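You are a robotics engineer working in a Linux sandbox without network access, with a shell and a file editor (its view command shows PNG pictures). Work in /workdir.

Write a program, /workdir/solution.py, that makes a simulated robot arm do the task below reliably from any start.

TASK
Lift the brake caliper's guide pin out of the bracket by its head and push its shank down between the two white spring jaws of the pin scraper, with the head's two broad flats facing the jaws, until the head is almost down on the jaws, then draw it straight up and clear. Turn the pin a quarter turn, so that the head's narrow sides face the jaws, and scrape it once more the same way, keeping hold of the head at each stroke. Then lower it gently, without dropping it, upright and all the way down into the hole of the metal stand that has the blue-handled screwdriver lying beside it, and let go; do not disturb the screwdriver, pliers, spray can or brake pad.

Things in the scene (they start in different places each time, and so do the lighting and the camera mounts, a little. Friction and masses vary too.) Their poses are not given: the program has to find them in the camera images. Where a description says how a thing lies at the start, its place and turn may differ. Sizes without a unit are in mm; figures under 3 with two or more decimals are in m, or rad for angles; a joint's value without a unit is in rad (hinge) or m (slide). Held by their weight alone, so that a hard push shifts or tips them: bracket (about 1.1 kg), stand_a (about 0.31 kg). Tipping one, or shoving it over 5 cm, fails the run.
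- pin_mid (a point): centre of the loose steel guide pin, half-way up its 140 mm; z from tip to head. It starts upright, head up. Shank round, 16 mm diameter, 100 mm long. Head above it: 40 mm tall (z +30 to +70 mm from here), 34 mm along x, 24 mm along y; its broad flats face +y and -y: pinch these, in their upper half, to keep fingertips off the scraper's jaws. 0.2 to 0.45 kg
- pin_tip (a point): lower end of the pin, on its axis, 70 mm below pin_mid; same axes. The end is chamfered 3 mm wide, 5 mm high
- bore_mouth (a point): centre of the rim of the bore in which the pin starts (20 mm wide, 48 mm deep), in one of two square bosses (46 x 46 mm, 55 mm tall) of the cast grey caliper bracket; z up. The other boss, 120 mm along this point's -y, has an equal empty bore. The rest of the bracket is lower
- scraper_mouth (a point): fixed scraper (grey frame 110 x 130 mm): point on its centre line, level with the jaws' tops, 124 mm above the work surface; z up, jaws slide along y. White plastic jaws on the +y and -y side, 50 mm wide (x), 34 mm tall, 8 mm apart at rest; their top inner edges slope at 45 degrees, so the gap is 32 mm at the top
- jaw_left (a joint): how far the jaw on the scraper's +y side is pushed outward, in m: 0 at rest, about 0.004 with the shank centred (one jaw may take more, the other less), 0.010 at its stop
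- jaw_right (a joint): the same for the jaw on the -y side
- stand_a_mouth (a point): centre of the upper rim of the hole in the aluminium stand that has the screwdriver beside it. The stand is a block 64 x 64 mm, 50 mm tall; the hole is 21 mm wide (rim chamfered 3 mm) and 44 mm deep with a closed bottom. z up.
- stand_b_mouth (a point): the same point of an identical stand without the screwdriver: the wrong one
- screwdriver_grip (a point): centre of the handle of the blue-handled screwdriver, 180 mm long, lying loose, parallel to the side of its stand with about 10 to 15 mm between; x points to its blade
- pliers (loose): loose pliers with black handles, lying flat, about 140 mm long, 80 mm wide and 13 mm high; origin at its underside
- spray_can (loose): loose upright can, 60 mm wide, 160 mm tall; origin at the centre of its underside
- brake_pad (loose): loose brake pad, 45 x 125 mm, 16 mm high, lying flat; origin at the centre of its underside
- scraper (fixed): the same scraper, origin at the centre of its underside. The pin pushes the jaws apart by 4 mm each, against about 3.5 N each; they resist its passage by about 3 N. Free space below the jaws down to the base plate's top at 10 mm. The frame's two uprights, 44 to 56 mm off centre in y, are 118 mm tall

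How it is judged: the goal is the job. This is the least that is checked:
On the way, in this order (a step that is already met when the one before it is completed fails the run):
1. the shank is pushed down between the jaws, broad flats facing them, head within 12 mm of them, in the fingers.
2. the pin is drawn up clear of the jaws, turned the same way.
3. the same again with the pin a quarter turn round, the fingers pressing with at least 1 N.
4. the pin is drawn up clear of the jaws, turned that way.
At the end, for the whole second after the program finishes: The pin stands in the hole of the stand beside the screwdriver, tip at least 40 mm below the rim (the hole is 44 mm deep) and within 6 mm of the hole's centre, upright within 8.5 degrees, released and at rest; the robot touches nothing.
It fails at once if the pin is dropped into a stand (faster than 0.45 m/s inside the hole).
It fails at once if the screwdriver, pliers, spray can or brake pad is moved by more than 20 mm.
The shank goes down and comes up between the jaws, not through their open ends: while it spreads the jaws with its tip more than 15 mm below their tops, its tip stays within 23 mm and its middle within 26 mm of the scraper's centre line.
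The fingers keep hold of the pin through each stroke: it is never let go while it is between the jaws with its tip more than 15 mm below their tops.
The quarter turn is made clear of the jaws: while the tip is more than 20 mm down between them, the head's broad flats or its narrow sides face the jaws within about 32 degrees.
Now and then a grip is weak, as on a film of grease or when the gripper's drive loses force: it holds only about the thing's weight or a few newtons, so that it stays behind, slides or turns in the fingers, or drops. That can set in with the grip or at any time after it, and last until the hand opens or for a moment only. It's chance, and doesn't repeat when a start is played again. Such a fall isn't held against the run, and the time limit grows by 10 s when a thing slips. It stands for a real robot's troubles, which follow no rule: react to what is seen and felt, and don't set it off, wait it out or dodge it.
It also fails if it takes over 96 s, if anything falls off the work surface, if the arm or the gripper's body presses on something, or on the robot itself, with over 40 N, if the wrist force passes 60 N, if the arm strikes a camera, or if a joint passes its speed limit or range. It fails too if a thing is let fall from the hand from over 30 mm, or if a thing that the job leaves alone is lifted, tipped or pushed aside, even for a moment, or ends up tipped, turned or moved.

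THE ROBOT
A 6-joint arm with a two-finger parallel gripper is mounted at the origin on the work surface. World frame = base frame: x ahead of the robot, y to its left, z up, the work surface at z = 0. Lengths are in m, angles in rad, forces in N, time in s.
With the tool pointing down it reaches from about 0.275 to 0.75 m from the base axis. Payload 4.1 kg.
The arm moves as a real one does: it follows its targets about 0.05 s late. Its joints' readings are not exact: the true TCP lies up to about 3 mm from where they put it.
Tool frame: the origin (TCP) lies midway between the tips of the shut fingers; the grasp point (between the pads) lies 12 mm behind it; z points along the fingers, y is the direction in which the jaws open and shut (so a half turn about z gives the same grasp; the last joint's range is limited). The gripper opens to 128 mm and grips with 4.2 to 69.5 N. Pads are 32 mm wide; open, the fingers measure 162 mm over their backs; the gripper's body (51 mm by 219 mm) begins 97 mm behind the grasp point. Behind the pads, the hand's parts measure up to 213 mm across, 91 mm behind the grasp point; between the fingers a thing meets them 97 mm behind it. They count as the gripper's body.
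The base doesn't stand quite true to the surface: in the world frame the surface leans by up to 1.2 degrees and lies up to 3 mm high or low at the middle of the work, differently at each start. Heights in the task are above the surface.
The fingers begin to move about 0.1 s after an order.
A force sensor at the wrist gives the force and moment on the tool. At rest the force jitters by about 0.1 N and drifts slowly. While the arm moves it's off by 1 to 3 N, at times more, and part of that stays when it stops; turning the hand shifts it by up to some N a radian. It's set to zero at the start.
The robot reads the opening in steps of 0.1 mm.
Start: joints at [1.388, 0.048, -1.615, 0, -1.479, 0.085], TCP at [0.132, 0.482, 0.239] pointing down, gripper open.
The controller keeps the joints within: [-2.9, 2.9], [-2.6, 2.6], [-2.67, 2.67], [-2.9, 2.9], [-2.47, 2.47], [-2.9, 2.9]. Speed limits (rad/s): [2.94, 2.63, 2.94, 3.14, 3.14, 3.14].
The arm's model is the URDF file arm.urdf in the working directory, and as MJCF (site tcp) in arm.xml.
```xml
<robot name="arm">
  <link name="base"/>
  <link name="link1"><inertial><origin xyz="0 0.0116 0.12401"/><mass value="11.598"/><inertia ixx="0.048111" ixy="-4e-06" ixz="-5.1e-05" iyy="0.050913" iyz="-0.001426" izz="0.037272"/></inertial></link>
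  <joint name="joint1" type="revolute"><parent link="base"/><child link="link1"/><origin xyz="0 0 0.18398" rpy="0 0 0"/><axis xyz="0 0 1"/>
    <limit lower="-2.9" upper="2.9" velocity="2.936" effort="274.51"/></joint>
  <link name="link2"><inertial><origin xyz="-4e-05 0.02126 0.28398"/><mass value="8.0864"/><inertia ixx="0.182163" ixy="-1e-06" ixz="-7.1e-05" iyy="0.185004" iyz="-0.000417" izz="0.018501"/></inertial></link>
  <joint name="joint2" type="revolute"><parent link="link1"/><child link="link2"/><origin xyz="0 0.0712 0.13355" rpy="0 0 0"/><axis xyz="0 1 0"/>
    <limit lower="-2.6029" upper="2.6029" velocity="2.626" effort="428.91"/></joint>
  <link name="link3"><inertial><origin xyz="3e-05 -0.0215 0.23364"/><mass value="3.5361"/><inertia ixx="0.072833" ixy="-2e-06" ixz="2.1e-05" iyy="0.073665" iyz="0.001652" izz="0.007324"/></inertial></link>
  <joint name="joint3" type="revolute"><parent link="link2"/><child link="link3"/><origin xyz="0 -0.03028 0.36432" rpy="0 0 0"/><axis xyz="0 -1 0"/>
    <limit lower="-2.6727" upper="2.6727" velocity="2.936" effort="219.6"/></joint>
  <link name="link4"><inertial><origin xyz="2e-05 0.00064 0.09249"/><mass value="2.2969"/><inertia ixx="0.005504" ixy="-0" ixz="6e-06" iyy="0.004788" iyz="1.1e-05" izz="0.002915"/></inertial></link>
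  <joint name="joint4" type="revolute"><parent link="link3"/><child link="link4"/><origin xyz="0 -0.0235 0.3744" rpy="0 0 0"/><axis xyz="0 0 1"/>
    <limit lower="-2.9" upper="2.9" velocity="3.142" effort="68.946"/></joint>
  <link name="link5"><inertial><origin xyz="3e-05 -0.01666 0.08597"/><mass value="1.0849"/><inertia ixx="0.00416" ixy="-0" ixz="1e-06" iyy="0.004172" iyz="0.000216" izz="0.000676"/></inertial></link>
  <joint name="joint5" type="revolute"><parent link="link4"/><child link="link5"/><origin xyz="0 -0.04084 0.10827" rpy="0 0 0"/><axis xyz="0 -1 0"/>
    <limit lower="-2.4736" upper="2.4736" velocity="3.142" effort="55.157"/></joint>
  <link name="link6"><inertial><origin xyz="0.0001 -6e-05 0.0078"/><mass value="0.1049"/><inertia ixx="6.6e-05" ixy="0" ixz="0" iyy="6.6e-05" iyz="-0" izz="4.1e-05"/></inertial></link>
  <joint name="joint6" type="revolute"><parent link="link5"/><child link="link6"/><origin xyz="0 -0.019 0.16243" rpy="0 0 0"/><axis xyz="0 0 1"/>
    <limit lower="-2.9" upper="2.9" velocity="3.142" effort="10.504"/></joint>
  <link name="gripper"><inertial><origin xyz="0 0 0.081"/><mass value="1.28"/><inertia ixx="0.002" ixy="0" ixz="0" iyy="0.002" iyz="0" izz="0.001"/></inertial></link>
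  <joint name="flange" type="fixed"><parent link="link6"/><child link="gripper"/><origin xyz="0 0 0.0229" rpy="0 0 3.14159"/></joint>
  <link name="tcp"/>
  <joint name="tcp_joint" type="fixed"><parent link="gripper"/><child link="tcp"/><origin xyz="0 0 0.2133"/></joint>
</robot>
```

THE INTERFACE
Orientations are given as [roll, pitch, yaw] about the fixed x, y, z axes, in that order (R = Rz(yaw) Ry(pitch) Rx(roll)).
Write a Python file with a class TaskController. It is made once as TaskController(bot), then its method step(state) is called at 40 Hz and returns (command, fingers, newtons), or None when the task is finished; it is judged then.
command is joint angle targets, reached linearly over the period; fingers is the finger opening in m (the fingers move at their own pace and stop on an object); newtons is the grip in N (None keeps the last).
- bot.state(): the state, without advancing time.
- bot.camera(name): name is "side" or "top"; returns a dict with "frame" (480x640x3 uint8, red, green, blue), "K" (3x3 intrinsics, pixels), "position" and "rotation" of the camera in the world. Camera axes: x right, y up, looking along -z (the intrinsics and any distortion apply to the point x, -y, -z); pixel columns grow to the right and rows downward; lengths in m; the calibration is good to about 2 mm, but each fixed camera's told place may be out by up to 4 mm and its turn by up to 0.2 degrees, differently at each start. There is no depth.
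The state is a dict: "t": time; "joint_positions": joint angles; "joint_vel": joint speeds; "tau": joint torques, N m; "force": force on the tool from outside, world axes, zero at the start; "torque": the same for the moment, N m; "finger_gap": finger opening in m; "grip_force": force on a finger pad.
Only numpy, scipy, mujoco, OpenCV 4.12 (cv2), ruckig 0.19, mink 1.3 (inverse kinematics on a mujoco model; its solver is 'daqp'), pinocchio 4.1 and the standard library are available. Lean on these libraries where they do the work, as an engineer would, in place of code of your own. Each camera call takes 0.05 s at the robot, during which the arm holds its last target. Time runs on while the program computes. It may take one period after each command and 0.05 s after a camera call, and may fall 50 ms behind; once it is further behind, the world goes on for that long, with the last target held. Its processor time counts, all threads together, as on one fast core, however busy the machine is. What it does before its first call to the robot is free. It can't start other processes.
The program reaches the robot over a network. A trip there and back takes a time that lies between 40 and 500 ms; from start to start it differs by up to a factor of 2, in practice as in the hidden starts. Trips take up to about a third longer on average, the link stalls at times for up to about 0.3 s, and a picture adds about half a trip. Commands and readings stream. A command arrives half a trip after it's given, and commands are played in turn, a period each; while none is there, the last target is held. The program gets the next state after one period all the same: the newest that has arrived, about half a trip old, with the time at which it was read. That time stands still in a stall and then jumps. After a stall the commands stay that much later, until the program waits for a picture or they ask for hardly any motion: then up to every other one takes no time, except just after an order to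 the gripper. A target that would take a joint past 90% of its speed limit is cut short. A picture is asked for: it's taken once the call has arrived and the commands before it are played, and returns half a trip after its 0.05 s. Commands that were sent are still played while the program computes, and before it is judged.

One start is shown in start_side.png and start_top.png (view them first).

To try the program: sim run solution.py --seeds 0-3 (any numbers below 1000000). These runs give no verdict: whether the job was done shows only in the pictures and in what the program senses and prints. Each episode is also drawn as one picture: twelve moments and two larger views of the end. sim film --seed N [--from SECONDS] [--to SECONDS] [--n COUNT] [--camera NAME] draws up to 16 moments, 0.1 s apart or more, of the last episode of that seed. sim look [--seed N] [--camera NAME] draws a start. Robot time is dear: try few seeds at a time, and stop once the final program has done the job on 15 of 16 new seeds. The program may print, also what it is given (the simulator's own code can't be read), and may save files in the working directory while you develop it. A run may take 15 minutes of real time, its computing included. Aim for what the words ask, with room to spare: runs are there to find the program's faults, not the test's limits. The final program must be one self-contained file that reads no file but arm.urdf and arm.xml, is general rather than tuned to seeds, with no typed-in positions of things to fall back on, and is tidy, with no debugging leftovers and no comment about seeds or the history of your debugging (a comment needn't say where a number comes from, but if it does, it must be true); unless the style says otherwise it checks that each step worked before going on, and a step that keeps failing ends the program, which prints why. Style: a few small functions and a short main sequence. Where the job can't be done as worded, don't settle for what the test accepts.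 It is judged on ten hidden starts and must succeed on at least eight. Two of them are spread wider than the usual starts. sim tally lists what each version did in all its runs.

```bash
cd /workdir; ls -la; cat arm.xml; sim --help; nproc
```

View /workdir/start_side.png

View /workdir/start_top.png

```text
total 712
drwxr-xr-x  3 agent agent   4096 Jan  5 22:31 .
drwxr-xr-x 23 root  root    4096 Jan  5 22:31 ..
-rw-r--r--  1 agent agent   3057 Jan  1  1970 arm.urdf
-rw-r--r--  1 agent agent   2093 Jan  1  1970 arm.xml
drwxr-xr-x  2 agent agent   4096 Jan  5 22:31 pics
-rw-r--r--  1 agent agent 370060 Jan  1  1970 start_side.png
-rw-r--r--  1 agent agent 335698 Jan  1  1970 start_top.png
<mujoco model="arm">
  <compiler angle="radian" eulerseq="XYZ"/>
  <worldbody>
    <body name="link1" pos="0 0 0.18398" euler="0 0 0">
      <joint name="joint1" axis="0 0 1" range="-2.9 2.9" armature="11.5"/>
      <inertial pos="0 0.0116 0.12401" mass="11.598" fullinertia="0.048111 0.050913 0.037272 -4e-06 -5.1e-05 -0.001426"/>
      <body name="link2" pos="0 0.0712 0.13355" euler="0 0 0">
        <joint name="joint2" axis="0 1 0" range="-2.6029 2.6029" armature="32.1"/>
        <inertial pos="-4e-05 0.02126 0.28398" mass="8.0864" fullinertia="0.182163 0.185004 0.018501 -1e-06 -7.1e-05 -0.000417"/>
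        <body name="link3" pos="0 -0.03028 0.36432" euler="0 0 0">
          <joint name="joint3" axis="0 -1 0" range="-2.6727 2.6727" armature="10.8"/>
          <inertial pos="3e-05 -0.0215 0.23364" mass="3.5361" fullinertia="0.072833 0.073665 0.007324 -2e-06 2.1e-05 0.001652"/>
          <body name="link4" pos="0 -0.0235 0.3744" euler="0 0 0">
            <joint name="joint4" axis="0 0 1" range="-2.9 2.9" armature="0.627"/>
            <inertial pos="2e-05 0.00064 0.09249" mass="2.2969" fullinertia="0.005504 0.004788 0.002915 -0 6e-06 1.1e-05"/>
            <body name="link5" pos="0 -0.04084 0.10827" euler="0 0 0">
              <joint name="joint5" axis="0 -1 0" range="-2.4736 2.4736" armature="0.413"/>
              <inertial pos="3e-05 -0.01666 0.08597" mass="1.0849" fullinertia="0.00416 0.004172 0.000676 -0 1e-06 0.000216"/>
              <body name="link6" pos="0 -0.019 0.16243" euler="0 0 0">
                <joint name="joint6" axis="0 0 1" range="-2.9 2.9" armature="0.0632"/>
                <inertial pos="0.0001 -6e-05 0.0078" mass="0.1049" fullinertia="6.6e-05 6.6e-05 4.1e-05 0 0 -0"/>
                <body name="gripper" pos="0 0 0.0229" euler="0 0 3.14159">
                  <inertial pos="0 0 0.081" mass="1.28" diaginertia="0.002 0.002 0.001"/>
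                  <site name="tcp" pos="0 0 0.2133"/>
                </body>
              </body>
            </body>
          </body>
        </body>
      </body>
    </body>
  </worldbody>
</mujoco>usage: sim [-h] {run,look,film,tally} ...

positional arguments:
  {run,look,film,tally}

options:
  -h, --help            show this help message and exit
4
```

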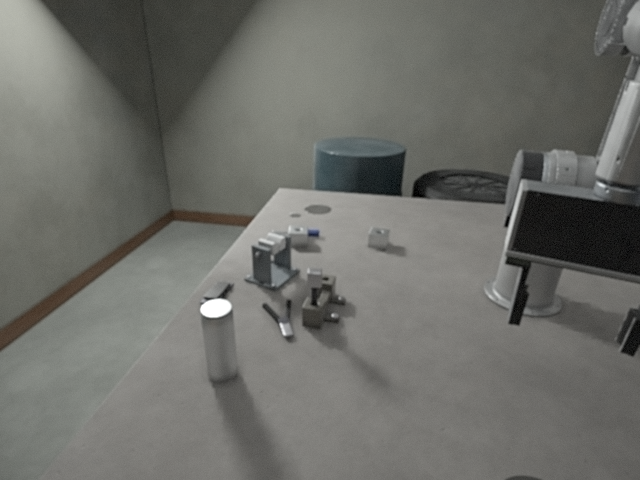

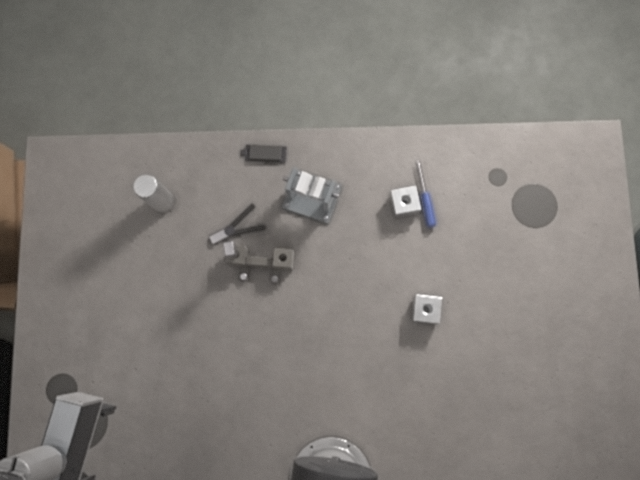

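```bash
cd /workdir; for c in run look film tally; do sim $c --help; done; ls pics; mkdir -p data
cat > grab.py <<'E'
import numpy as np, pickle, time
class TaskController:
    def __init__(s,bot):
        s.bot=bot; s.n=0
    def step(s,st):
        d={'st':st}
        for n in('top','side'):
            d[n]=[]
            for i in range(4):
                d[n].append(s.bot.camera(n)); print(n,s.bot.state()['t'])
            print({k:v for k,v in d[n][0].items() if k!='frame'})
        print(st)
        pickle.dump(d,open('data/g_%d.pkl'%(time.time()*1000),'wb'))
        return None
E
time sim run grab.py --seeds 0
```

```text
usage: sim run [-h] [--seeds SEEDS] [--film] program

positional arguments:
  program

options:
  -h, --help     show this help message and exit
  --seeds SEEDS
  --film
usage: sim look [-h] [--seed SEED] [--camera CAMERA]

options:
  -h, --help       show this help message and exit
  --seed SEED
  --camera CAMERA
usage: sim film [-h] [--seed SEED] [--from START] [--to STOP] [--n N]
                [--camera CAMERA]

options:
  -h, --help       show this help message and exit
  --seed SEED
  --from START
  --to STOP
  --n N
  --camera CAMERA
usage: sim tally [-h] [program]

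positional arguments:
  program

options:
  -h, --help  show this help message and exit
seed 0: ran (3.76 s)
  peaks (forces smoothed over 0.04 s; joint_speed as a share of its limit): {'wrist_N': 0.02, 'joint_speed': 0.0}
  printed:
    top 0.2083
    top 0.5417
    top 0.85
    top 1.125
    {'K': array([[606.30773181,   0.        , 326.24074838],
           [  0.        , 606.30773181, 244.99493886],
           [  0.        ,   0.        ,   1.        ]]), 'position': array([ 0.30429674, -0.0475901 ,  1.54968141]), 'rotation': array([ 0.18344207,  0.0100585 , -1.57667439])}
    side 1.4417
    side 1.7167
    side 2.05
    side 2.3667
    {'K': array([[388.75792764,   0.        , 321.74711042],
           [  0.        , 388.75792764, 237.02992585],
           [  0.        ,   0.        ,   1.        ]]), 'position': array([0.41829884, 0.98444699, 0.60554157]), 'rotation': array([ 1.11349268, -0.01552921, -2.97996215])}
    {'t': 0.0, 'joint_positions': array([ 1.38787179e+00,  4.85651799e-02, -1.61555086e+00,  9.35342635e-05,
           -1.47893624e+00,  8.48268962e-02]), 'joint_vel': array([ 0.00044963, -0.00023565, -0.00090655, -0.0003279 , -0.00149773,
            0.00025806]), 'tau': array([ 8.41708319e-03, -3.33954900e+01,  3.01682292e+01, -1.42124646e+00,
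           -2.55542385e-02,  2.88608777e-03]), 'force': array([0., 0., 0.]), 'torque': array([-7.39644948e-05, -1.04070407e-03,  6.29532716e-04]), 'grip_force': 0.0, 'finger_gap': 0.128438}
1 run

real	0m3.640s
user	0m0.021s
sys	0m0.004s
```

```bash
cd /workdir; mv data/g_*.pkl data/s0.pkl; for s in 1 2 3 4 5 6 7 8 9 10 11; do sim run grab.py --seeds $s | grep -E "ran|position'|'K'"; mv data/g_*.pkl data/s$s.pkl; done; ls pics
cat > mont.py <<'E'
import pickle,cv2,numpy as np
for cam in('top','side'):
    ims=[np.mean([f['frame'] for f in pickle.load(open(f'data/s{s}.pkl','rb'))[cam]],0).astype('uint8')[...,::-1] for s in range(12)]
    cv2.imwrite(f'm_{cam}.png',np.vstack([np.hstack(ims[i*3:i*3+3]) for i in range(4)]))
E
python3 mont.py
```

View /workdir/m_top.png

View /workdir/m_side.png

```text
seed 1: ran (3.07 s)
    {'K': array([[606.30773181,   0.        , 326.24074838],
           [  0.        ,   0.        ,   1.        ]]), 'position': array([ 0.31477045, -0.01879777,  1.57400715]), 'rotation': array([ 0.17335009,  0.00276538, -1.59075866])}
    {'K': array([[388.75792764,   0.        , 321.74711042],
           [  0.        ,   0.        ,   1.        ]]), 'position': array([0.42764614, 1.00632654, 0.60687533]), 'rotation': array([ 1.11335645,  0.00388597, -3.00192406])}
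seed 2: ran (4.13 s)
    {'K': array([[606.30773181,   0.        , 326.24074838],
           [  0.        ,   0.        ,   1.        ]]), 'position': array([ 0.29287083, -0.02442515,  1.57139201]), 'rotation': array([ 0.18997366, -0.00882955, -1.55613173])}
    {'K': array([[388.75792764,   0.        , 321.74711042],
           [  0.        ,   0.        ,   1.        ]]), 'position': array([0.4111026 , 0.99957106, 0.64025519]), 'rotation': array([ 1.09280277e+00,  8.94453025e-04, -2.97376106e+00])}
seed 3: ran (3.43 s)
    {'K': array([[606.30773181,   0.        , 326.24074838],
           [  0.        ,   0.        ,   1.        ]]), 'position': array([ 0.28048822, -0.02857463,  1.5664043 ]), 'rotation': array([ 0.18318615,  0.00981328, -1.54760165])}
    {'K': array([[388.75792764,   0.        , 321.74711042],
           [  0.        ,   0.        ,   1.        ]]), 'position': array([0.38594734, 1.0096598 , 0.59145325]), 'rotation': array([ 1.14639115,  0.01111379, -2.98414485])}
seed 4: ran (4.18 s)
    {'K': array([[606.30773181,   0.        , 326.24074838],
           [  0.        ,   0.        ,   1.        ]]), 'position': array([ 0.30790947, -0.02776901,  1.58017722]), 'rotation': array([ 0.17935106,  0.00599014, -1.55776717])}
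    {'K': array([[388.75792764,   0.        , 321.74711042],
           [  0.        ,   0.        ,   1.        ]]), 'position': array([0.44063847, 0.98140154, 0.621204  ]), 'rotation': array([ 1.1072222 , -0.01737246, -3.02241265])}
seed 5: ran (3.32 s)
    {'K': array([[606.30773181,   0.        , 326.24074838],
           [  0.        ,   0.        ,   1.        ]]), 'position': array([ 0.29822085, -0.03484878,  1.56034054]), 'rotation': array([ 0.17984178,  0.00496929, -1.58548759])}
    {'K': array([[388.75792764,   0.        , 321.74711042],
           [  0.        ,   0.        ,   1.        ]]), 'position': array([0.40196231, 0.99192306, 0.62680805]), 'rotation': array([ 1.1143901 ,  0.02628513, -2.99481929])}
seed 6: ran (3.46 s)
    {'K': array([[606.30773181,   0.        , 326.24074838],
           [  0.        ,   0.        ,   1.        ]]), 'position': array([ 0.34799815, -0.03996619,  1.5676942 ]), 'rotation': array([ 1.56597211e-01,  5.70783510e-04, -1.55895230e+00])}
    {'K': array([[388.75792764,   0.        , 321.74711042],
           [  0.        ,   0.        ,   1.        ]]), 'position': array([0.42773063, 0.9876954 , 0.61121965]), 'rotation': array([ 1.13114493, -0.03684041, -2.99672811])}
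seed 7: ran (3.75 s)
    {'K': array([[606.30773181,   0.        , 326.24074838],
           [  0.        ,   0.        ,   1.        ]]), 'position': array([ 0.27148325, -0.05410299,  1.55164896]), 'rotation': array([ 0.20278077,  0.0235016 , -1.54213986])}
    {'K': array([[388.75792764,   0.        , 321.74711042],
           [  0.        ,   0.        ,   1.        ]]), 'position': array([0.39434586, 0.97569567, 0.62689253]), 'rotation': array([ 1.07939721,  0.03730925, -2.99814644])}
seed 8: ran (3.9 s)
    {'K': array([[606.30773181,   0.        , 326.24074838],
           [  0.        ,   0.        ,   1.        ]]), 'position': array([ 0.33057746, -0.00784699,  1.56534977]), 'rotation': array([ 0.16314388, -0.02494426, -1.54726142])}
    {'K': array([[388.75792764,   0.        , 321.74711042],
           [  0.        ,   0.        ,   1.        ]]), 'position': array([0.43762476, 0.99493075, 0.62773877]), 'rotation': array([ 1.11086761, -0.00880736, -3.00450956])}
seed 9: ran (4.33 s)
    {'K': array([[606.30773181,   0.        , 326.24074838],
           [  0.        ,   0.        ,   1.        ]]), 'position': array([ 0.31796699, -0.01043128,  1.57614513]), 'rotation': array([ 0.17678611, -0.00636333, -1.59675226])}
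    {'K': array([[388.75792764,   0.        , 321.74711042],
           [  0.        ,   0.        ,   1.        ]]), 'position': array([0.43980066, 1.0113825 , 0.60853761]), 'rotation': array([ 1.11401603, -0.03959699, -2.97912333])}
seed 10: ran (3.81 s)
    {'K': array([[606.30773181,   0.        , 326.24074838],
           [  0.        ,   0.        ,   1.        ]]), 'position': array([ 0.34585456, -0.04039121,  1.58420132]), 'rotation': array([ 0.13916595, -0.00164211, -1.54614506])}
    {'K': array([[388.75792764,   0.        , 321.74711042],
           [  0.        ,   0.        ,   1.        ]]), 'position': array([0.44396677, 1.0034352 , 0.64028995]), 'rotation': array([ 1.09961684, -0.04123853, -2.98924873])}
seed 11: ran (3.38 s)
    {'K': array([[606.30773181,   0.        , 326.24074838],
           [  0.        ,   0.        ,   1.        ]]), 'position': array([ 0.28348465, -0.0176242 ,  1.57463497]), 'rotation': array([ 0.19082763,  0.00526269, -1.57706949])}
    {'K': array([[388.75792764,   0.        , 321.74711042],
           [  0.        ,   0.        ,   1.        ]]), 'position': array([0.41926846, 0.99334015, 0.62146029]), 'rotation': array([ 1.09128121,  0.00841674, -3.01454516])}
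```

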